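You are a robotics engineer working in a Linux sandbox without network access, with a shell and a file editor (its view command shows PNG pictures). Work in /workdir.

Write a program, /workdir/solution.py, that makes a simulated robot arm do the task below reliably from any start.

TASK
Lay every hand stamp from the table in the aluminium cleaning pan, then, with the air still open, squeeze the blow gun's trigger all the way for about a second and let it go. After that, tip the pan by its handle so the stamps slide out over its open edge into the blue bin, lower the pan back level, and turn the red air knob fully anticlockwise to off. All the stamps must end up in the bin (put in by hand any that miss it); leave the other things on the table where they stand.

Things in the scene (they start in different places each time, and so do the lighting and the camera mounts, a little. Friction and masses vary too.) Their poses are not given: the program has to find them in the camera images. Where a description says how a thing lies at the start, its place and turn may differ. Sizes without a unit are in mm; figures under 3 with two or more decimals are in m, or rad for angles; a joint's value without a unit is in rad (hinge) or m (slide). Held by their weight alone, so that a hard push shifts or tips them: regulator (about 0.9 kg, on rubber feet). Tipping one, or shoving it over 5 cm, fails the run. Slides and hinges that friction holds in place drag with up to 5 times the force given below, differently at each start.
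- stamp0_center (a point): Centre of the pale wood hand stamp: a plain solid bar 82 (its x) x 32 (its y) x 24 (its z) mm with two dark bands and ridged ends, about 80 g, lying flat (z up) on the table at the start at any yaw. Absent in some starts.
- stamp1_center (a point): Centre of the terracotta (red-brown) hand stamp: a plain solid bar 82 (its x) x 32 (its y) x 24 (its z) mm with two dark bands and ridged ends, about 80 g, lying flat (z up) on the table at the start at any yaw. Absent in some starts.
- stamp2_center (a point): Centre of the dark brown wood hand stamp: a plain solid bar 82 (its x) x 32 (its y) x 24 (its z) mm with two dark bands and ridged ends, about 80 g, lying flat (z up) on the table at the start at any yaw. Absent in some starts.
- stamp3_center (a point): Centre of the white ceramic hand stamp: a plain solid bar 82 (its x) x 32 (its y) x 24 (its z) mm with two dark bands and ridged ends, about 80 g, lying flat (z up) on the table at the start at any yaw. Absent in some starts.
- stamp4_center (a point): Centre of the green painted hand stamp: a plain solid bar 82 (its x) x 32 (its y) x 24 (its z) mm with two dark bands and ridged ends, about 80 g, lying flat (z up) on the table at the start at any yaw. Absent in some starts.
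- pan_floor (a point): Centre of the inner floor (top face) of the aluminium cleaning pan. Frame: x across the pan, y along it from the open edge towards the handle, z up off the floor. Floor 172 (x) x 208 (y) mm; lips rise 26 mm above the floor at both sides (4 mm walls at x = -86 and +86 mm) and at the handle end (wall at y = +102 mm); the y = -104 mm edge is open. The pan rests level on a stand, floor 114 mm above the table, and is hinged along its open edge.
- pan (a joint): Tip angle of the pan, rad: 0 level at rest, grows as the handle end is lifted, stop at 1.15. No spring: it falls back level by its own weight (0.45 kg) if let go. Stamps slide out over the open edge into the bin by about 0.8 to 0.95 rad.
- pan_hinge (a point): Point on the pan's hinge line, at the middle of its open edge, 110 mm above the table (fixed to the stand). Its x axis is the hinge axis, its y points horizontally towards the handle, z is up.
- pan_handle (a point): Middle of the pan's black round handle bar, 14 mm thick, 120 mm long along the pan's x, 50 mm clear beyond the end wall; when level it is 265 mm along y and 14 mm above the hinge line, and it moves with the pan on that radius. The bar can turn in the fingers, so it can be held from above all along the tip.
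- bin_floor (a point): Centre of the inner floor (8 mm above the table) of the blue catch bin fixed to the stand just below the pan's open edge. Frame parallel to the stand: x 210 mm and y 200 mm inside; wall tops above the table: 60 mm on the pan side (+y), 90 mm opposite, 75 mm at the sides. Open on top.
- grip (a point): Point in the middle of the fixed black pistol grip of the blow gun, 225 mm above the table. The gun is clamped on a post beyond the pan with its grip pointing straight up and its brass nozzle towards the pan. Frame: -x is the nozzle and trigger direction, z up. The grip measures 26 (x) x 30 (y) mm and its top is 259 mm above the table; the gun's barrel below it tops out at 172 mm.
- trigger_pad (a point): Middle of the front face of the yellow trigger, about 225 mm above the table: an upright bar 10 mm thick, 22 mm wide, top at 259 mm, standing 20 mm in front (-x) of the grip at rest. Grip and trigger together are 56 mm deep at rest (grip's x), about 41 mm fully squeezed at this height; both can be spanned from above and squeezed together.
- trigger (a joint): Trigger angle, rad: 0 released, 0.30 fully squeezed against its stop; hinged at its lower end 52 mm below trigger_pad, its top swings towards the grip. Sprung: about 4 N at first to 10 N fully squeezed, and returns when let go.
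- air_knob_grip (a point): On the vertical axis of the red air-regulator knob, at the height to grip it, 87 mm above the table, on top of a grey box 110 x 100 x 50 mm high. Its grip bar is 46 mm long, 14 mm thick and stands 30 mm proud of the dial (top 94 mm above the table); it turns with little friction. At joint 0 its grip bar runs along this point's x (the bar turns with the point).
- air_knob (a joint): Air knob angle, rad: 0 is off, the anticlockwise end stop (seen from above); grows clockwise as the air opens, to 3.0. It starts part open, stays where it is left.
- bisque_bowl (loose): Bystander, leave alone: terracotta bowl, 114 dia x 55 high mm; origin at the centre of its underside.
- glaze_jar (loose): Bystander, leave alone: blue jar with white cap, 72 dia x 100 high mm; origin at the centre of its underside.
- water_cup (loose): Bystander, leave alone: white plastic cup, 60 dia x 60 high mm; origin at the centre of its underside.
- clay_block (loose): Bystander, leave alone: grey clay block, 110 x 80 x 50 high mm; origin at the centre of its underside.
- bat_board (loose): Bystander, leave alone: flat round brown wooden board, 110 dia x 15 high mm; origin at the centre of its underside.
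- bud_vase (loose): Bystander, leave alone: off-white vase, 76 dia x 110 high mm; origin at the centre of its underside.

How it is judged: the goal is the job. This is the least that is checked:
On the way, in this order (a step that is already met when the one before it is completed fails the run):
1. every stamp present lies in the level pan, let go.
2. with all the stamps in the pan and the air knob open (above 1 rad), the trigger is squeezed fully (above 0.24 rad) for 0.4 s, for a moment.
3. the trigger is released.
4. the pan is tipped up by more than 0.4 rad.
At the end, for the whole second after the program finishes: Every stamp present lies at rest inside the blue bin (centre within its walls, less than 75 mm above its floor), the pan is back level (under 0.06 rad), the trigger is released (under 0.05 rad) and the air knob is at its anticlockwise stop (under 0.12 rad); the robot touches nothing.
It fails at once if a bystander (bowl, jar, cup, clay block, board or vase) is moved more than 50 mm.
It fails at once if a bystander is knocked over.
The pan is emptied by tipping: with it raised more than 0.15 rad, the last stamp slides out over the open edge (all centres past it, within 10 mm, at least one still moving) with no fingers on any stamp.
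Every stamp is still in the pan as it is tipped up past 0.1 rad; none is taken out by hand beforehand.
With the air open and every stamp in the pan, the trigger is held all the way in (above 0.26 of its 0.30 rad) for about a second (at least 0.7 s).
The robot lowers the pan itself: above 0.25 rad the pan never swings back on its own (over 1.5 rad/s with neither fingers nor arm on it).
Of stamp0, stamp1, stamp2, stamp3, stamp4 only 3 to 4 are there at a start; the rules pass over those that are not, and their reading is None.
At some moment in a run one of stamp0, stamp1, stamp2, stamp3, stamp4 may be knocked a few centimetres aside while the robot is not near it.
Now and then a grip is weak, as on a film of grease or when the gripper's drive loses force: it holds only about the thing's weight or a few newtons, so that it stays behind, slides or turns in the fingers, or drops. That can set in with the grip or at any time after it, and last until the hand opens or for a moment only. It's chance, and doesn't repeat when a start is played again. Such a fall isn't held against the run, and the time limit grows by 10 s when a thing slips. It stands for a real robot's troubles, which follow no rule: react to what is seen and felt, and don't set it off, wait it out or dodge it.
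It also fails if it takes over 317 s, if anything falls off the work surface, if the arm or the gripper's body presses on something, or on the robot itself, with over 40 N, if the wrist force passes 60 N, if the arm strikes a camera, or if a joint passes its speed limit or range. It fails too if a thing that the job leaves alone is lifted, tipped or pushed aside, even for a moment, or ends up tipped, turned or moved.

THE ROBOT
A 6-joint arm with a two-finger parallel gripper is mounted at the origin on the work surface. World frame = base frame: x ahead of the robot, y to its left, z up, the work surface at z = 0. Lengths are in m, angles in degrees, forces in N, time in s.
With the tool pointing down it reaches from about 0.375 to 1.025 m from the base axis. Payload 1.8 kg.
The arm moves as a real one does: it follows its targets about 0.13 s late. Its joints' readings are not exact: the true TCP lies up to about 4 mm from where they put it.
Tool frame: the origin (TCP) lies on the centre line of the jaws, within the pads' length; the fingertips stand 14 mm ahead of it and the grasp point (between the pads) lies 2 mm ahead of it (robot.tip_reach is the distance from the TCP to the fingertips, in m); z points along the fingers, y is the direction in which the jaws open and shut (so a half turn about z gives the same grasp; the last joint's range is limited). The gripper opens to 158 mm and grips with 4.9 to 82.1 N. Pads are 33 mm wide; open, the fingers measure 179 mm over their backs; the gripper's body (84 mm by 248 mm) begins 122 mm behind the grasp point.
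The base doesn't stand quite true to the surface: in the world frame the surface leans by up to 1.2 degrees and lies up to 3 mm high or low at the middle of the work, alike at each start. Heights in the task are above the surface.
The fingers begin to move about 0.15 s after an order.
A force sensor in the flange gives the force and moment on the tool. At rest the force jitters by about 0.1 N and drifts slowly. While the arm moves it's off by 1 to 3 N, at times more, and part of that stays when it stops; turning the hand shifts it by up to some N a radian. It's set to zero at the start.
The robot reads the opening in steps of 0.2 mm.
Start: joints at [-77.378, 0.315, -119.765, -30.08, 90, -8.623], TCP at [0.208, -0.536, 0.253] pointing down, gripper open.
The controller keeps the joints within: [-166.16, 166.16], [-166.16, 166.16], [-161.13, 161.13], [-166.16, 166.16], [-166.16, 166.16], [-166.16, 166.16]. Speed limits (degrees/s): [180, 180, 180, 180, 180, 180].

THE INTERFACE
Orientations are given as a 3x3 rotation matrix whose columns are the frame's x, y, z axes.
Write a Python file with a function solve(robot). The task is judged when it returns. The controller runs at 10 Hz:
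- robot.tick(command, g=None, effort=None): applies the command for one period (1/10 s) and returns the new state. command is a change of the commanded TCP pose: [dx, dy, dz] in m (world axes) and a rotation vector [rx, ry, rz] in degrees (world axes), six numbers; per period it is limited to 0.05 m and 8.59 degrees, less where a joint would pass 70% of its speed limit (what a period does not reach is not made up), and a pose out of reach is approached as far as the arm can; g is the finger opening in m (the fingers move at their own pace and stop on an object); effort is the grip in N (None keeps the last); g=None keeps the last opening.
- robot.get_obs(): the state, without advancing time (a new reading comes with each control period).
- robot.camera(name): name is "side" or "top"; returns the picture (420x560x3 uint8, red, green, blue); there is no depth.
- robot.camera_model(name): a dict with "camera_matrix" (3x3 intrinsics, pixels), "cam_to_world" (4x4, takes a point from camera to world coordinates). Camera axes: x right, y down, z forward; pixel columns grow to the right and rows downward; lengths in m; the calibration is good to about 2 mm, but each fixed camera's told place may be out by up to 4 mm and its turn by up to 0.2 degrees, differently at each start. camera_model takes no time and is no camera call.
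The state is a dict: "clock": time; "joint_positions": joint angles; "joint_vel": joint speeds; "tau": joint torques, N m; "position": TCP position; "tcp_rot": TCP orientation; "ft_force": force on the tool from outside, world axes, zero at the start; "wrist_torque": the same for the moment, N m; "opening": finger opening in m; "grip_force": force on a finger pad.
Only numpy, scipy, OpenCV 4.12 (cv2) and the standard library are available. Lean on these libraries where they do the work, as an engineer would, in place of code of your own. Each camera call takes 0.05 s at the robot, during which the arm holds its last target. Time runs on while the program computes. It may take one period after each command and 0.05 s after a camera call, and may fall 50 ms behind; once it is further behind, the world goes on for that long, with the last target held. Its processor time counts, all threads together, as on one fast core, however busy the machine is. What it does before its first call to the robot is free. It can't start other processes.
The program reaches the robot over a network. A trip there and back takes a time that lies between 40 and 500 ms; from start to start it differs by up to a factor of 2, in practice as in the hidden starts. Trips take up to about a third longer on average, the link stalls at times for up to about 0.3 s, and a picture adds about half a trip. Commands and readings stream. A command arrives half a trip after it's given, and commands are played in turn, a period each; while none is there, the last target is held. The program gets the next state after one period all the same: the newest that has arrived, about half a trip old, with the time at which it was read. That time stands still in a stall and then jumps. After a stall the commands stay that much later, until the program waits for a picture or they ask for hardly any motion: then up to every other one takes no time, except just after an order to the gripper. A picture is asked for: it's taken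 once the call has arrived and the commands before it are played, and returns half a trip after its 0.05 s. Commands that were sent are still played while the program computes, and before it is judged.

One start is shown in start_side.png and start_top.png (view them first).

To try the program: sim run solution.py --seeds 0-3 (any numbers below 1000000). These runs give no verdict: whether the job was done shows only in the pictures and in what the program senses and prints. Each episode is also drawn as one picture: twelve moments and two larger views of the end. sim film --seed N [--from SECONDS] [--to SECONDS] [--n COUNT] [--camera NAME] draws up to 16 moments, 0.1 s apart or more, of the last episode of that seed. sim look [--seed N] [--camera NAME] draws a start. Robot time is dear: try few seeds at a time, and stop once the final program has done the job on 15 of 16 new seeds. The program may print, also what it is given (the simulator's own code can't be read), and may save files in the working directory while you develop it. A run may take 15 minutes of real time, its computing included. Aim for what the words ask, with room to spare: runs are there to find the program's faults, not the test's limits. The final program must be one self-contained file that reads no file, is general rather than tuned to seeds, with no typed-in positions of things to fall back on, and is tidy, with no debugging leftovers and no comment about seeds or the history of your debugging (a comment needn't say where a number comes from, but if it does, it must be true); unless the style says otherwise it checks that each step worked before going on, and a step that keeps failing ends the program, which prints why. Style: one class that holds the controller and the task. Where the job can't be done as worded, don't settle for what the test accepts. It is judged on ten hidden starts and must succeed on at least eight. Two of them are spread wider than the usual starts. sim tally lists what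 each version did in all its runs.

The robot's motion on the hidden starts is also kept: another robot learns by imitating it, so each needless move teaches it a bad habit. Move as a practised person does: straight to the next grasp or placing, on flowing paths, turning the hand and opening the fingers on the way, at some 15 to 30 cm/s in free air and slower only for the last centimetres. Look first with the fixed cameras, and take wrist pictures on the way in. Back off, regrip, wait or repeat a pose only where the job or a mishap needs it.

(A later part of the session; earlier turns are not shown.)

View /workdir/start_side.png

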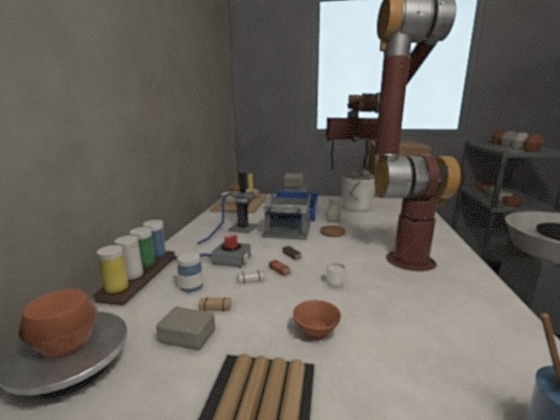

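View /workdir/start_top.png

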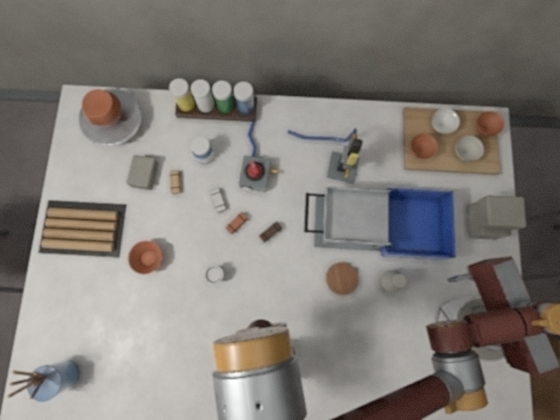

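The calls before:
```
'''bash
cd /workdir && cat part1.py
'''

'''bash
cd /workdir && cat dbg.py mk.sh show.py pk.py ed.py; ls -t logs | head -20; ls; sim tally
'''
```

```text
"""Clean the hand stamps: into the pan, blow them, tip them into the bin, shut the air off.

All lengths are in mm and all angles in rad, except where the robot is spoken to. Positions are
in the table frame (the world frame, levelled to the work surface). A thing's pose is
(x, y, yaw). A hand pose is (x, y, z, yaw, tilt): yaw is the heading of the tool's x axis and
tilt leans the hand about the axis along which the jaws shut.
"""
from itertools import product
from types import SimpleNamespace

import cv2
import numpy as np
from scipy.optimize import minimize
from scipy.spatial.transform import Rotation

cv2.setNumThreads(1)

# The robot and its mounting. The surface's lean and height were measured by touching it.
TABLE_ROT = Rotation.from_rotvec([-0.008, 0.015, 0]).as_matrix()
TABLE_ORIGIN = np.array([0, 0, 8.9])
START_TCP = np.array([208.4, -535.8, 253.0])
PERIOD = 0.1
ARM_OFFSET = 83             # sideways offset of the wrist from the base axis
WRIST_HEIGHT = 290          # from the TCP up to the wrist link
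CAP_HEIGHT, CAP_RADIUS = 333, 28    # the orange cap on top of the last joint
TIP_REACH, PAD_WIDTH = 14, 33
MIN_REACH = 385
WRIST_RANGE = np.radians(161)

# Motion.
SPEED, TURN_SPEED, ACCELERATION = 290, 1.3, 800
LANDING_SPEED, LANDING_LENGTH = 70, 20

# The things, as described or as seen in the pictures.
STAMP_LENGTH, STAMP_WIDTH, STAMP_HEIGHT = 82, 32, 24
STAMP_NAMES = ("pale wood", "terracotta", "dark wood", "white", "green")
STAMP_TINTS = np.float32([(0.88, 0.24, 0.40), (0.66, 0.48, 0.40), (0.42, 0.18, 0.16),
                          (1.10, 0.0, 0.0), (0.57, -0.24, 0.0)])
TINT_WEIGHTS = np.float32([0.35, 1, 0.8])
STAMP_SEEN = 0.36           # least score that counts as a stamp
STAMP_GLIMPSED = 0.24       # the same, close to where one is known to be
PAN_FLOOR, BIN_FLOOR = 114, 8
HINGE = np.array([0, -104, 110])
HANDLE = np.array([0, 161, 124])
BIN_CENTRE = -221           # along the pan's y
KNOB_THICKNESS = 14
SIGNS = (-1, 1)


class GiveUp(Exception):
    """A step kept failing; the message says why."""


# --------------------------------------------------------------------------------- geometry

def rot_z(angle):
    c, s = np.cos(angle), np.sin(angle)
    return np.array([[c, -s, 0], [s, c, 0], [0, 0, 1]])


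def wrap(angle, period=2 * np.pi):
    return (angle + period / 2) % period - period / 2


def at(pose, points):
    """Points given in a thing's frame, in the table frame."""
    return np.asarray(points, float) @ rot_z(pose[2]).T + (pose[0], pose[1], 0)


def within(pose, points):
    """The x and y of table-frame points in a thing's frame."""
    return (np.asarray(points)[..., :2] - pose[:2]) @ rot_z(pose[2])[:2, :2]


def lattice(*axes):
    return np.stack(np.meshgrid(*axes, indexing="ij"), -1).reshape(-1, len(axes)).astype(float)


def poses_around(centre, radius, step, yaws=(0,)):
    offsets = np.arange(-radius, radius + step / 2, step)
    return lattice(centre[0] + offsets, centre[1] + offsets, yaws)


def ring(radius, z, count=24):
    angles = np.arange(count) * 2 * np.pi / count
    return np.c_[radius * np.cos(angles), radius * np.sin(angles), np.full(count, z)]


# A solid is convex and upright: an array of its bottom and its top outline.

def block(x0, x1, y0, y1, z0, z1):
    return np.array([[(x0, y0, z), (x1, y0, z), (x1, y1, z), (x0, y1, z)] for z in (z0, z1)], float)


def drum(radius, z0, z1):
    return np.array([ring(radius, z0), ring(radius, z1)])


def stamp_block(floor):
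    x, y = STAMP_LENGTH / 2, STAMP_WIDTH / 2
    return block(-x, x, -y, y, floor, floor + STAMP_HEIGHT)


PAN_HANDLE = [block(-65, 65, 154, 168, 117, 131), block(-65, -55, 104, 154, 119, 129),
              block(55, 65, 104, 154, 119, 129)]
PAN_LIPS = [block(-88, -84, -104, 104, 110, 140), block(84, 88, -104, 104, 110, 140),
            block(-88, 88, 100, 104, 110, 140)]
PAN_STAND = block(-100, 100, -110, 122, 0, 8)
PAN_PLATE = block(-88, 88, -104, 104, 106, PAN_FLOOR)
BIN_WALLS = [block(-109, -105, -325, -117, 0, 75), block(105, 109, -325, -117, 0, 75),
             block(-109, 109, -325, -321, 0, 90), block(-109, 109, -121, -117, 0, 60)]
GUN = [block(-50, 50, -50, 50, 0, 8), block(-20, 20, -15, 15, 8, 128), block(-24, 24, -22, 22, 128, 140),
       block(45, 68, -6, 6, 151, 163), block(-52, 45, -13, 13, 144, 170), block(-85, -52, -5, 5, 152, 162),
       block(-13, 13, -15, 15, 170, 259), block(-43, -33, -11, 11, 173, 259)]
REGULATOR = [block(8, 22, -80, -50, 21, 35), block(-55, 55, -50, 50, 4, 50)]
GAUGE = block(-63, -55, 0, 40, 8, 46)
DIAL = [drum(36, 50, 52), drum(24, 52, 64)]
BOWL = np.array([ring(32, 0), ring(57, 55)])
BOARD = drum(55, 0, 15)
KNOB_BAR = block(-23, 23, -7, 7, 64, 94)


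def cloud(solids):
    """Points on the sides and the tops of solids."""
    points = []
    for low, high in solids:
        sides = np.linalg.norm(high - np.roll(high, 1, 0), axis=1)
        steps = np.concatenate([k + np.arange(0, 1, 1 / (side // 6 + 1)) for k, side in enumerate(sides)])
        foot, edge = (interpolated(steps, np.arange(len(rim) + 1), np.vstack([rim[-1:], rim])) for rim in (low, high))
        points += [edge + share * (foot - edge) for share in np.arange(0, 1, 25 / (high[0, 2] - low[0, 2]))]
        centre = high.mean(0)
        if np.linalg.norm(edge - centre, axis=1).min() > 20:
            points += [centre + share * (edge[::2] - centre) for share in (0.7, 0.35)]
    return np.vstack(points)


def hand_rotation(hand):
    c, s = np.cos(hand[4]), np.sin(hand[4])
    return rot_z(hand[3]) @ np.array([[c, 0, -s], [0, -1, 0], [-s, 0, -c]])


def clearance(hand, opening, points, held=None):
    """Least distance from the hand, and the stamp it holds, to any of the points.

    Each part counts as reaching up without end, so a clear pose also has a clear way in from
    above. Heights are known better than places, so gaps under a part count double.
    """
    distance = np.hypot(points[:, 0] - hand[0], points[:, 1] - hand[1]) - 200 * abs(hand[4])
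    height = points[:, 2] - hand[2]
    points = points[(height > -50) & (distance < opening / 2 + 70) | (height > 60) & (distance < 165)]
    if not len(points):
        return np.inf
    local = (points - hand[:3]) @ hand_rotation(hand)
    x, y, z = local[:, 0], np.abs(local[:, 1]), local[:, 2]
    inner = opening / 2
    parts = [(-17, 17, inner, inner + 11, TIP_REACH),       # fingertips
             (-18, 18, inner, inner + 17, -15),             # fingers
             (-20, 20, inner, inner + 44, -112),            # finger carriages
             (-28, 28, -124, 124, -120),                    # body
             (-60, -26, -18, 18, -118)]                     # bracket on the body
    gaps = [np.array([np.maximum(x0 - x, x - x1), np.maximum(y0 - y, y - y1), 2 * (z - z1)])
            for x0, x1, y0, y1, z1 in parts]
    if held is not None:
        along, across = np.abs(within(stamp_in_hand(hand, held), points)).T
        gaps.append(np.array([along - STAMP_LENGTH / 2, across - STAMP_WIDTH / 2,
                              2 * (hand[2] - held.height - points[:, 2])]))
    gaps = np.hstack(gaps)
    return (np.linalg.norm(np.maximum(gaps, 0), axis=0) + np.minimum(gaps.max(0), 0)).min()


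def stamp_in_hand(hand, grasp):
    yaw = hand[3] - grasp.turn
    return np.r_[at((hand[0], hand[1], yaw), np.r_[-grasp.offset, 0])[:2], yaw]


def hand_on_stamp(pose, floor, grasp):
    return np.r_[at(pose, np.r_[grasp.offset, floor + grasp.height]), pose[2] + grasp.turn, grasp.tilt]


def backed_off(hand, distance):
    """The hand pose drawn back along the fingers."""
    return hand - np.r_[distance * hand_rotation(hand)[:, 2], 0, 0]


def wrist_reach(hand):
    return np.hypot(*backed_off(hand, WRIST_HEIGHT)[:2])


def wrist_angle(hand):
    """The last joint's angle at a hand pose."""
    x, y = backed_off(hand, WRIST_HEIGHT)[:2]
    return np.arctan2(y, x) - np.arcsin(ARM_OFFSET / max(np.hypot(x, y), ARM_OFFSET)) - hand[3]


def rounded_path(corners, straight):
    """Closely spaced hand poses along a polyline whose end legs keep a straight stretch."""
    corners = np.array(corners)
    legs = np.linalg.norm(np.diff(corners[:, :3], axis=0), axis=1) + 1e-6
    room = legs / 2
    room[[0, -1]] = np.maximum(legs[[0, -1]] - straight, 0.3 * legs[[0, -1]])
    t = np.linspace(0, 1, 20)[:, None]
    knots = [corners[:1]]
    for k in range(1, len(corners) - 1):
        before, after = (corners[k] + (corners[k + s] - corners[k]) * min(room[j], 130) / legs[j]
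                         for s, j in ((-1, k - 1), (1, k)))
        knots.append((1 - t) ** 2 * before + 2 * t * (1 - t) * corners[k] + t ** 2 * after)
    return resampled(np.vstack(knots + [corners[-1:]]))


def path_lengths(path):
    """Distance along a path, where turning counts if it takes longer than the travel."""
    steps = np.diff(path, axis=0)
    turns = np.linalg.norm(steps[:, 3:], axis=1) * SPEED / TURN_SPEED
    return np.r_[0, np.cumsum(np.maximum(np.linalg.norm(steps[:, :3], axis=1), turns) + 1e-6)]


def interpolated(wanted, known, path):
    return np.array([np.interp(wanted, known, column) for column in path.T]).T


def resampled(path, step=3):
    lengths = path_lengths(path)
    return interpolated(np.linspace(0, lengths[-1], int(lengths[-1] / step) + 3), lengths, path)


def timed(path, first=0, last=0, landing=LANDING_LENGTH):
    """One pose per control period along a path, easing from the first to the last speed."""
    lengths = path_lengths(path)
    step = lengths[-1] / (len(path) - 1)
    speed = np.where(lengths[-1] - lengths < landing, LANDING_SPEED, SPEED).astype(float)
    bend = np.linalg.norm(np.diff(path[:, :3], 2, axis=0), axis=1) / step ** 2
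    speed[1:-1] = np.minimum(speed[1:-1], np.sqrt(1.5 * ACCELERATION / np.clip(bend, 1e-6, 0.1)))
    speed[[0, -1]] = first, last
    speed = np.sqrt((speed ** 2 + 2 * ACCELERATION * np.abs(lengths[:, None] - lengths)).min(1))
    times = np.r_[0, np.cumsum(2 * np.diff(lengths) / (speed[1:] + speed[:-1]))]
    return interpolated(np.linspace(0, times[-1], int(times[-1] / PERIOD) + 2)[1:], times, path)


# ----------------------------------------------------------------------------------- vision

def make_view(image, model):
    """A picture and its projection from the table frame.

    The channels are lightness, redness and yellowness, with the table's colour at (1, 0, 0).
    """
    pose = np.asarray(model["cam_to_world"])
    rot, eye = TABLE_ROT.T @ pose[:3, :3], (1000 * pose[:3, 3] - TABLE_ORIGIN) @ TABLE_ROT
    view = SimpleNamespace(eye=eye, pixels=image.astype(np.float32),
                           matrix=np.asarray(model["camera_matrix"]) @ np.c_[rot.T, -rot.T @ eye])
    table = lattice(np.arange(150, 800, 20), np.arange(-300, 500, 20), [0])
    white = np.median(spots(view, np.zeros(3), table)[0], 0)
    view.pixels = cv2.transform(view.pixels, np.array([[1 / 3] * 3, [2, -2, 0], [1, 1, -2]]) / white)
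    return view


def project(view, points):
    h = points @ view.matrix[:, :3].T + view.matrix[:, 3]
    return h[..., :2] / h[..., 2:]


def without(view, solids):
    """A copy of a view in which the pixels that the solids cover are unknown (NaN)."""
    mask = np.zeros(view.pixels.shape[:2], np.uint8)
    for solid in solids:
        outline = cv2.convexHull((8 * project(view, solid.reshape(-1, 3))).astype(np.int32))
        cv2.fillConvexPoly(mask, outline, 1, shift=3)
    pixels = view.pixels.copy()
    pixels[cv2.dilate(mask, np.ones((3, 3))) > 0] = np.nan
    return SimpleNamespace(eye=view.eye, matrix=view.matrix, pixels=pixels)


def spots(view, poses, points):
    """The colour at each of a thing's points, for each pose: (poses, points, channels)."""
    poses = np.atleast_2d(poses)
    if len(poses) > 8000:
        return np.concatenate([spots(view, half, points) for half in np.array_split(poses, 2)])
    c, s = np.cos(poses[:, 2:]), np.sin(poses[:, 2:])
    mx, my, mz, m0 = view.matrix.T
    columns = np.float32([c * mx + s * my, c * my - s * mx, 0 * c + mz, poses[:, :2] @ [mx, my] + m0])
    u, v, w = columns.T @ np.float32(np.c_[points, np.ones(len(points))].T)
    return cv2.remap(view.pixels, u / w, v / w, cv2.INTER_LINEAR, borderMode=cv2.BORDER_REPLICATE)


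def strips(view, poses, ends, count=6):
    """The mean colour along each of a thing's lines, for each pose: (poses, lines, channels)."""
    points = np.vstack([np.linspace(a, b, count) for a, b in ends])
    return spots(view, poses, points).reshape(-1, len(ends), count, 3).mean(2)


def search(score, poses, step=3.0, turn=0.05, rounds=3):
    """The best-scoring pose, refined on ever finer grids, and its score."""
    values = np.nan_to_num(score(poses), nan=-9)
    for k in range(rounds):
        grid = np.arange(-2, 3) / 2.5 ** k
        poses = poses[values.argmax()] + lattice(grid * step, grid * step, grid * turn if turn else [0])
        values = np.nan_to_num(score(poses), nan=-9)
    return poses[values.argmax()], values.max()


def faces_of(solids):
    """Faces in painting order. A flat one runs anticlockwise seen from outside."""
    faces = []
    for low, high in solids:
        if len(low) == 4:
            faces += [np.array([low[k - 1], low[k], high[k], high[k - 1]]) for k in range(4)]
        else:
            faces.append(np.vstack([low, high]))
        faces.append(high)
    return faces


def silhouette(view, points, margin):
    """The picture's part around the points: its corner, its pixels and a mask of their hull."""
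    uv = project(view, points.reshape(-1, 3))
    corner = np.maximum(np.floor(uv.min(0)).astype(int) - margin, 0)
    right, bottom = np.maximum(np.ceil(uv.max(0)).astype(int) + margin + 1, corner + 1)
    pixels = view.pixels[corner[1]:bottom, corner[0]:right]
    mask = np.zeros(pixels.shape[:2], np.uint8)
    cv2.fillConvexPoly(mask, cv2.convexHull((uv - corner).round().astype(np.int32)), 1)
    mask = cv2.dilate(mask, np.ones((2 * margin + 1,) * 2)) > 0
    return corner, pixels, mask & np.isfinite(pixels[..., 0])


def misfit_function(view, faces, pose, margin=3):
    """How badly a drawing of the faces at a pose explains the picture around the given pose.

    Each face takes the colour that suits the picture best, so the lighting does not matter.
    """
    fine = 4
    points, splits = np.vstack(faces), np.cumsum([len(face) for face in faces])[:-1]
    corner, pixels, mask = silhouette(view, at(pose, points), margin)
    (h, w), labels, seen = mask.shape, len(faces) + 1, pixels[mask]
    cell = (np.arange(h * fine) // fine * w)[:, None] + np.arange(w * fine) // fine
    slope = lattice(np.linspace(-1, 1, h), np.linspace(-1, 1, w))[mask.ravel()]

    def misfit(pose):
        uv = ((project(view, at(pose, points)) - corner + 0.5) * fine - 0.5) * 16
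        drawing = np.zeros(cell.shape, np.uint8)
        for label, face in enumerate(np.split(uv.round().astype(np.int32), splits), 1):
            if len(face) > 4 or cv2.contourArea(face, True) < 0:
                cv2.fillConvexPoly(drawing, cv2.convexHull(face), label, shift=4)
        cover = np.bincount((cell * labels + drawing).ravel(), minlength=h * w * labels) / fine ** 2
        cover = cv2.GaussianBlur(np.float32(cover).reshape(h, w, labels), (5, 5), 0.8)[mask]
        cover = np.c_[cover, cover[:, :1] * slope]
        paint = np.linalg.solve(cover.T @ cover + 0.02 * np.eye(labels + 2), cover.T @ seen)
        return np.sqrt(((seen - cover @ paint) ** 2).sum(1) + 0.003).mean()

    return misfit


def fitted(misfit, pose, steps=(2, 2, 0.06)):
    options = {"initial_simplex": np.vstack([np.zeros(3), np.eye(3)]), "xatol": 0.1, "fatol": 1, "maxfev": 90}
    result = minimize(lambda d: misfit(pose + d * steps), np.zeros(3), method="Nelder-Mead", options=options)
    return pose + result.x * steps


def work_area(step):
    poses = lattice(np.arange(150, 800, step), np.arange(-680, 640, step), [0])
    return poses[np.hypot(poses[:, 0], poses[:, 1]) > 290]


def find_pan(top):
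    """The pan, from the blue bin beside it, its black handle and the bin's edges."""
    places = work_area(10)
    blueness = -spots(top, places, np.vstack([ring(40, 40, 8), ring(80, 40, 8)]))[..., 2].clip(-0.45, 0).mean(1)
    centre = places[blueness > 0.95 * blueness.max()].mean(0)
    bars = [((-50, 161 + d, 124), (50, 161 + d, 124)) for d in (0, -13, 13)]
    bars += [((s * 60 + d, 120, 124), (s * 60 + d, 148, 124)) for s in SIGNS for d in (0, -10, 10)]
    edges = [((-70, -103 + d, 114), (70, -103 + d, 114)) for d in (-4, 4)]
    edges += [((-90, -325 - d, 90), (90, -325 - d, 90)) for d in (-4, 4)]
    edges += [((109 + d, -140, 75), (109 + d, -300, 75)) for d in (-4, 4)]

    def score(poses):
        light = strips(top, poses, bars)[..., 0].reshape(-1, 3, 3)
        yellow = strips(top, poses, edges)[..., 2]
        return (light[..., 1:].min(2) - light[..., 0]).sum(1) + 0.3 * (yellow[:, 1::2] - yellow[:, ::2]).sum(1)

    poses = [poses_around(at((centre[0], centre[1], yaw), (0, -BIN_CENTRE, 0)), 35, 5, [yaw])
             for yaw in np.arange(-1.0, 1.0, 0.025)]
    pose, value = search(score, np.vstack(poses), turn=0.012)
    if value < 0.6:
        raise GiveUp("the pan is not to be seen")
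    return pose


def find_gun(top, side, pan):
    """The blow gun beyond the pan, from its yellow trigger, black grip and brass ends."""
    parts = [((-38, 0, 200), (-38, 0, 250)), ((0, 0, 195), (0, 0, 250)),
             ((-80, 0, 158), (-62, 0, 158)), ((52, 0, 158), (64, 0, 158)), ((0, 0, 30), (0, 0, 110))]

    def score(poses):
        above, beside = strips(top, poses, parts, 3), strips(side, poses, parts, 3)
        yellow = above[:, [0, 2, 3], 2].clip(None, 0.5).sum(1) + beside[:, 0, 2].clip(None, 0.5)
        return yellow - (above[:, [1, 4], 0] + beside[:, [1, 4], 0]).sum(1) / 2

    poses = poses_around(at(pan, (210, 0, 0)), 120, 6, pan[2] + np.arange(-0.8, 0.81, 0.1))
    pose, value = search(score, poses, rounds=2)
    if value < -0.6:
        raise GiveUp("the blow gun is not to be seen")
    return fitted(misfit_function(top, faces_of(GUN), pose), pose)


def find_regulator(top):
    """The regulator, from its red dial on grey, its brass outlet and its blue hose."""
    def dial(poses):
        red = spots(top, poses, np.vstack([ring(8, 70, 8), ring(18, 64, 8), ring(38, 52, 8)]))[..., 1]
        return red[:, :16].mean(1) - 3 * np.abs(red[:, 16:]).mean(1)

    pose, value = search(dial, work_area(6), turn=0, rounds=2)
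    if value < 0.15:
        raise GiveUp("the air knob is not to be seen")
    poses = pose + lattice([0], [0], np.arange(-np.pi, np.pi, 0.04))
    yellow = strips(top, poses, [((15, -58, 28), (15, -75, 28)), ((60, 15, 25), (85, 15, 20))])[..., 2]
    pose = poses[(yellow[:, 0].clip(None, 0.2) - yellow[:, 1]).argmax()]
    return fitted(misfit_function(top, faces_of(REGULATOR + DIAL), pose), pose)


def find_knob(top, regulator):
    """The knob's axis and the heading of its grip bar (give or take a half turn)."""
    marks = [block(x, x + 12, -2, 2, 94, 94)[1] for x in (-22, 10)]
    misfit = misfit_function(top, faces_of(DIAL + [KNOB_BAR]) + marks, regulator, margin=1)
    poses = lattice(regulator[:1], regulator[1:2], np.arange(0, np.pi, 0.15))
    return fitted(misfit, min(poses, key=misfit), (1.5, 1.5, 0.1))


def facing(view, poses):
    """The poses, turned so that their x axes point at the camera."""
    return np.c_[poses[:, :2], np.arctan2(view.eye[1] - poses[:, 1], view.eye[0] - poses[:, 0])]


def find_brown_disc(top, solid):
    """The bowl or the board: a list of the placed solid, empty if nothing brown is seen."""
    radius, _, height = solid[1, 0]

    def score(poses):
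        red = spots(top, poses, np.vstack([ring(radius - 5, height, 12), ring(radius + 6, height, 12)]))[..., 1]
        return np.sort(red[:, :12] - np.abs(np.nan_to_num(red[:, 12:])), 1)[:, :9].mean(1)

    places = work_area(6)
    places = places[spots(top, places, ring(30, height, 3))[..., 1].min(1) > 0.1]
    return [at(search(score, places, turn=0, rounds=2)[0], solid)] if len(places) else []


def find_jar(top, side, places):
    """The jar, from the dark blue band between its white cap and its label."""
    def band(view, poses, heights):
        front = np.vstack([ring(34, z, 10)[[0, 1, -1]] for z in heights + [32]] + [ring(22, 100, 6)])
        seen = spots(view, facing(view, poses), front)
        blue, white = seen[:, :6], seen[:, 6:]
        marked = 0.4 * (white[:, 3:, :1].mean(1) - blue[..., 0]).clip(None, 0.3) - blue[..., 2].clip(-0.15)
        return marked.min(1) - np.abs(white[..., 2]).mean(1)

    def score(poses):
        above, beside = band(top, poses, [72, 66]), band(side, poses, [76, 60])
        return 2 * np.minimum(above, beside) + above + beside

    pose = search(score, places, turn=0, rounds=2)[0]
    parts = [drum(36, 0, 55), drum(36, 55, 82), drum(33, 86, 100)]
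    return at(fitted(misfit_function(top, faces_of(parts), pose), pose), drum(36, 0, 100))


def find_cup(top, side, places):
    """The cup, from the thin shadow inside its rim."""
    def score(poses):
        seen = spots(top, poses, np.vstack([ring(radius, 57, 12) for radius in (17, 25, 32)]))
        inner, shadow, rim = seen[..., 0].reshape(-1, 3, 12).transpose(1, 0, 2)
        lines = np.nan_to_num((np.fmin(inner, rim) - shadow).clip(0, 0.1) + (inner - shadow).clip(-0.1, 0.1))
        far_wall = np.vstack([ring(27, z, 12)[5:8] for z in (46, 56, 66)])
        below, wall, above = spots(side, facing(side, poses), far_wall)[..., 0].reshape(-1, 3, 3).mean(2).T
        return (np.sort(lines, 1)[:, :9].mean(1) + 0.1 * ((below + above) / 2 - wall).clip(-0.1, 0.1)
                - 0.3 * inner.std(1) - np.maximum(np.abs(seen[:, :24, 1:].mean(1)).sum(1) - 0.12, 0))

    places = places[np.argsort(-np.nan_to_num(score(places), nan=-9))[:300]]
    poses = (places[:, None] + poses_around((0, 0), 2, 2)).reshape(-1, 3)
    return at(search(score, poses, step=1, turn=0, rounds=1)[0], drum(30, 0, 60))


def find_clay(top, places):
    """The clay block, an even grey rectangle with the lighter table around it."""
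    def outline(grow):
        return np.vstack([lattice([-38, 0, 38], [-40 - grow, 40 + grow], [50]),
                          lattice([-55 - grow, 55 + grow], [-24, 0, 24], [50])])

    def score(poses):
        seen = spots(top, poses, np.vstack([outline(-6), outline(5), outline(24)]))
        inside, near, far = seen[..., 0].reshape(-1, 3, 12).transpose(1, 0, 2)
        steps = np.nan_to_num(np.abs(near - inside)).clip(None, 0.2) + np.nan_to_num(far - inside).clip(0, 0.15)
        return steps.mean(1) - 2 * inside.std(1) - np.abs(seen[:, :12, 1:]).mean((1, 2))

    grey = spots(top, places, ring(27, 50, 8))[..., 0]
    places = places[np.argsort(np.nan_to_num(3 * np.ptp(grey, axis=1) + grey.mean(1), nan=9))[:400]]
    poses = (places[:, None] + lattice([0], [0], np.arange(0, np.pi, 0.13))).reshape(-1, 3)
    pose, clay = search(score, poses, turn=0.06, rounds=1)[0], block(-55, 55, -40, 40, 0, 50)
    misfit = misfit_function(top, faces_of([clay]), pose, margin=6)
    pose = min((fitted(misfit, pose + (0, 0, turn), (5, 5, 0.15)) for turn in (0, np.pi / 2)), key=misfit)
    return at(pose, block(-60, 60, -45, 45, 0, 50))     # oversize: its shadow blurs its outline


def stamp_score(top, poses, floor):
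    """How much each pose looks like the top of a stamp, and of which kind."""
    z = floor + STAMP_HEIGHT
    seen = spots(top, poses, np.vstack([lattice([-33, -14, 0, 14, 33], [-9, 0, 9], [z]),    # 0-14 body
                                        lattice([-24, 24], [-9, 0, 9], [z]),                # 15-20 bands
                                        lattice([-24, 0, 24], [-25, 25], [z]),              # 21-26 beside
                                        lattice([-50, 50], [-8, 8], [z])]))                 # 27-30 beyond
    hidden = np.isnan(seen[..., :1])
    tint = np.nan_to_num(seen[:, 3:12]).sum(1) / np.maximum(9 - hidden[:, 3:12].sum(1), 1).astype(np.float32)
    likely = np.float32([1] * 15 + [0.95] * 6 + [0.6] * 10)[:, None]
    seen = np.where(hidden, tint[:, None] * likely, seen)
    light = seen[..., 0] / (tint[:, :1] + 0.2)
    apart = np.sqrt((seen - tint[:, None]) ** 2 @ np.ones(3, np.float32))
    uneven = np.sort(apart[:, :15], 1)[:, :-2].mean(1)
    dips = np.minimum(light[:, [0, 1, 2, 12, 13, 14]], light[:, [3, 4, 5, 9, 10, 11]]) - light[:, 15:21]
    banded = np.sort(np.minimum(dips, 0.36 - dips), 1)[:, 1:4].mean(1)
    bands_end = np.sort(light[:, [21, 22, 25, 26]] - light[:, [15, 17, 18, 20]], 1)[:, 1:].clip(None, 0.08).mean(1)
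    outline = np.sort(apart[:, 21:], 1)[:, 1:6].clip(None, 0.35).mean(1)
    off_tint = np.linalg.norm((tint[:, None] - STAMP_TINTS) * TINT_WEIGHTS, axis=2)
    kind = off_tint.argmin(1)
    off_tint = np.maximum(off_tint.min(1) - 0.07 - 0.25 * np.hypot(*STAMP_TINTS[kind, 1:].T), 0)
    evidence = np.where(kind == STAMP_NAMES.index("white"), 5.5 * banded - 0.42, 3 * banded)
    unseen = hidden[:, :21].sum((1, 2))
    doubt = 0.015 * unseen + 0.06 * np.maximum(unseen - 7, 0)
    return evidence + 1.3 * outline + 2 * bands_end - 5 * uneven - 3 * off_tint - doubt, kind


def find_stamps(top, places, floor, kinds):
    """The likeliest stamp of each kind on a level, as {kind: (pose, score)}."""
    core = spots(top, places, ring(7, floor + STAMP_HEIGHT, 4))
    low, high = np.fmin.reduce(core, 1), np.fmax.reduce(core, 1)
    tint = (low + high)[:, None] / 2
    off_tint = np.linalg.norm((tint - STAMP_TINTS[kinds]) * TINT_WEIGHTS, axis=2).min(1)
    edged = ~(np.abs(spots(top, places, ring(24, floor + STAMP_HEIGHT, 12)) - tint) < 0.07).all(2)
    places = places[((high - low).max(1) < 0.14) & (off_tint < 0.28) & (edged[:, :6] & edged[:, 6:]).any(1)]
    if not len(places):
        return {}
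    poses = (places[:, None] + lattice([0], [0], np.arange(12) * np.pi / 12)).reshape(-1, 3)
    values, seen_kinds = stamp_score(top, poses, floor)
    found = {}
    for kind in kinds:
        left = np.where(seen_kinds == kind, values, -9)
        tries = []
        while len(tries) < 3 and left.max() > -0.1:
            tries.append(polish_stamp(top, poses[left.argmax()], floor, kind))
            left[np.linalg.norm(poses[:, :2] - poses[left.argmax(), :2], axis=1) < 15] = -9
        if tries:
            found[kind] = max(tries, key=lambda item: item[1])
    return {kind: (pose, value) for kind, (pose, value) in found.items()
            if not any(better > value and np.linalg.norm(other[:2] - pose[:2]) < 26
                       for other, better in found.values())}


def polish_stamp(top, pose, floor, kind):
    def score(poses):
        values, kinds = stamp_score(top, poses, floor)
        return values - (kinds != kind)
    return search(score, pose[None], step=2, turn=0.08)


def fit_stamp(top, pose, floor):
    z = floor + STAMP_HEIGHT
    bands = [block(x - 1.5, x + 1.5, -16, 16, z, z)[1] for x in (-24, 24)]
    return fitted(misfit_function(top, faces_of([stamp_block(floor)]) + bands, pose, margin=2), pose)


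def shows_in_bin(top, pan, kind):
    """Whether a patch of a stamp's colour shows in the bin, as from a stamp in a heap."""
    places = at(pan, lattice(np.arange(-90, 91, 4), BIN_CENTRE + np.arange(-88, 89, 4), [0]))
    off_tint = (spots(top, places, ring(4, 35, 4)) - STAMP_TINTS[kind]) * TINT_WEIGHTS
    return (np.linalg.norm(off_tint, axis=2).max(1) < 0.2).sum() >= 8


def likeness(before, now, solid):
    """Correlation of two pictures from one camera where a solid stood."""
    _, old, mask = silhouette(before, solid, 2)
    old, new = old[mask], silhouette(now, solid, 2)[1][mask]
    old, new = old - old.mean(0), new - new.mean(0)
    return (old * new).sum() / (np.linalg.norm(old) * np.linalg.norm(new) + 1e-9)


def find_cap(top, expected):
    """Where the camera sees the orange cap of the robot's wrist, or None."""
    def score(poses):
        rims = np.vstack([ring(CAP_RADIUS + d, expected[2]) for d in (-2.5, 2.5)])
        yellow = spots(top, poses, rims)[..., 2]
        return np.sort(yellow[:, :24] - yellow[:, 24:], 1)[:, 2:18].mean(1)

    pose, value = search(score, poses_around(expected, 12, 1.5), step=0.7, turn=0, rounds=2)
    return pose[:2] if value > 0.15 else None
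```

```text

import pickle as _pk, time as _tm
_solve=solve
class _Log:
    def __init__(s,r): s.r=r; s.log=[]; s.pics=[]; s.c=None; s.name=None
    def get_obs(s): return s.r.get_obs()
    def camera_model(s,n): return s.r.camera_model(n)
    def camera(s,n):
        im=s.r.camera(n)
        if s.name is None: s.name='/workdir/logs/l_%d.pkl'%int(im[::7,::7].sum()); print(s.name)
        s.pics.append((n,im,s.r.get_obs(),s.c.hand.copy(),s.phase())); return im
    def phase(s):
        import sys; f=sys._getframe(2); n=[]
        while f and f.f_code.co_name!='run': n.append(f.f_code.co_name); f=f.f_back
        return '/'.join(n[::-1])
    def tick(s,c,g,e):
        o=s.r.tick(c,g,e); s.log.append((s.c.hand.copy(),s.c.shift.copy(),g,e,o,s.phase(),np.array(c)))
        if np.linalg.norm(o['ft_force'])>35: s.save()
        return o
    def save(s):
        d={k:v for k,v in vars(s.c).items() if k in('pan','gun','regulator','knob','models','shifts','solids')}
        _pk.dump((s.log,s.pics,d),open(s.name,'wb'))
_lk=likeness
def likeness(*a):
    v=_lk(*a); print('like %.2f'%v,end='; '); return v
_pick=StampCleaner.pick
def _p(self,st):
    g=st.grasp; print('\nt%.1f pick'%self.state['clock'],st.name,st.pose.round(1),'turn %.1f off %s h %.0f tilt %.1f play %d room %.1f'%(g.turn,g.offset,g.height,g.tilt,g.play,g.room),end='; '); r=_pick(self,st); print('w %.1f'%self.gap(),end=''); return r
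StampCleaner.pick=_p
def solve(robot):
    L=_Log(robot); L.c=StampCleaner(L)
    try: L.c.run(); print('done')
    except GiveUp as e: print('giving up',e)
    finally: L.save(); print('shifts',np.round(L.c.shifts,1).tolist())
cat part1.py part2.py > solution.py; cat solution.py dbg.py > trial.py
import pickle,sys,numpy as np,glob,os
import solution as S
np.set_printoptions(precision=1,suppress=True,linewidth=200,floatmode='fixed')
f=sys.argv[1]; f=max(glob.glob('logs/*'),key=os.path.getmtime) if f=='last' else f'logs/l_{f}.pkl'
log,pics,d=pickle.load(open(f,'rb'));print(f,'reg yaw %.2f knob %.2f'%(d['regulator'][2],d['knob'][2]))
for h,sh,g,e,o,ph,c in log:
    if any(k in ph for k in sys.argv[2].split(',')) and not any(k in ph for k in sys.argv[3:]):
        p=(1000*o['position']-S.TABLE_ORIGIN)@S.TABLE_ROT-sh
        print('%.2f'%o['clock'],ph[-22:].ljust(22),h[:3],'%.2f'%h[3],p-h[:3],'g%.0f %.1f gf%.1f'%(g*1e3,o['opening']*1e3,o['grip_force']),o['ft_force'],'%.3f'%o['wrist_torque'][2])
import pickle,sys,numpy as np
import solution as S
for n in sys.argv[1:]:
    log,pics,d=pickle.load(open(f'logs/l_{n}.pkl','rb'))
    # remove the hand-fixed bias by regression
    F=np.array([x[4]['ft_force'] for x in log]);R=np.array([x[4]['tcp_rot'] for x in log]);free=np.array([x[4]['grip_force']<.1 for x in log])
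    A=R-R[0];b=np.linalg.lstsq(A[free].reshape(-1,3),F[free].ravel(),rcond=None)[0];G=np.linalg.norm(F-A@b,axis=1)
    out={}
    for x,g in zip(log,G):
        p=x[5].replace('/_p','').split('/');k='/'.join(p[:2]) if p[0]=='move_stamps' or p[1]=='travel' else p[0]
        if g>out.get(k,(0,))[0]: out[k]=(g,x[4]['clock'])
    print(n,' '.join('%s %.0f@%.1f'%(k[-14:],*v) for k,v in out.items()))
class Ed:
    def __init__(s,f): s.f=f; s.t=open(f).read()
    def rep(s,a,b):
        assert a in s.t,a
        s.t=s.t.replace(a,b)
    def between(s,a,b,new):
        i=s.t.index(a);j=s.t.index(b,i);s.t=s.t[:i]+new+s.t[j:]
    def save(s): open(s.f,'w').write(s.t)
l_1494102.pkl
l_1657377.pkl
l_1541243.pkl
l_1710547.pkl
l_1643682.pkl
l_1710808.pkl
l_1710898.pkl
l_1800396.pkl
cap.log
cap.py
data
dbg.py
ed.py
fake.py
gun0.npy
knock.py
logs
mk.sh
pan0.npy
part1.py
part2.py
pics
pk.py
probe.pkl
probe.py
pv.py
reg0.npy
reg1.npy
show.py
solution.py
st.npy
start_side.png
start_top.png
t1.py
t10.py
t11.py
t2.py
t3.py
t4.py
t5.py
t6.py
t7.py
t8.py
t9.py
trial.py
util.py
vis.py
version 1, cap.py: 2 runs, on seeds 0-1; peak wrist force 0 N, highest fall 0 mm, largest shift of a thing to be left alone 0 mm
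version 2, cap.py: 30 runs, on seeds 2-31; peak wrist force 0 N, highest fall 0 mm, largest shift of a thing to be left alone 0 mm
version 3, probe.py: 1 runs, on seeds 0; peak wrist force 60 N, highest fall 0 mm, largest shift of a thing to be left alone 0 mm
version 4, probe.py: 1 runs, on seeds 0; peak wrist force 19 N, highest fall 0 mm, largest shift of a thing to be left alone 0 mm
version 5, trial.py: 1 runs, on seeds 0; peak wrist force 12 N, highest fall 52 mm, largest shift of a thing to be left alone 0 mm
version 6, trial.py: 3 runs, on seeds 6-7,15; peak wrist force 27 N, highest fall 77 mm, largest shift of a thing to be left alone 0 mm
version 7, trial.py: 5 runs, on seeds 2-6; peak wrist force 56 N, highest fall 78 mm, largest shift of a thing to be left alone 0 mm
The program as it stands hasn't run.
```

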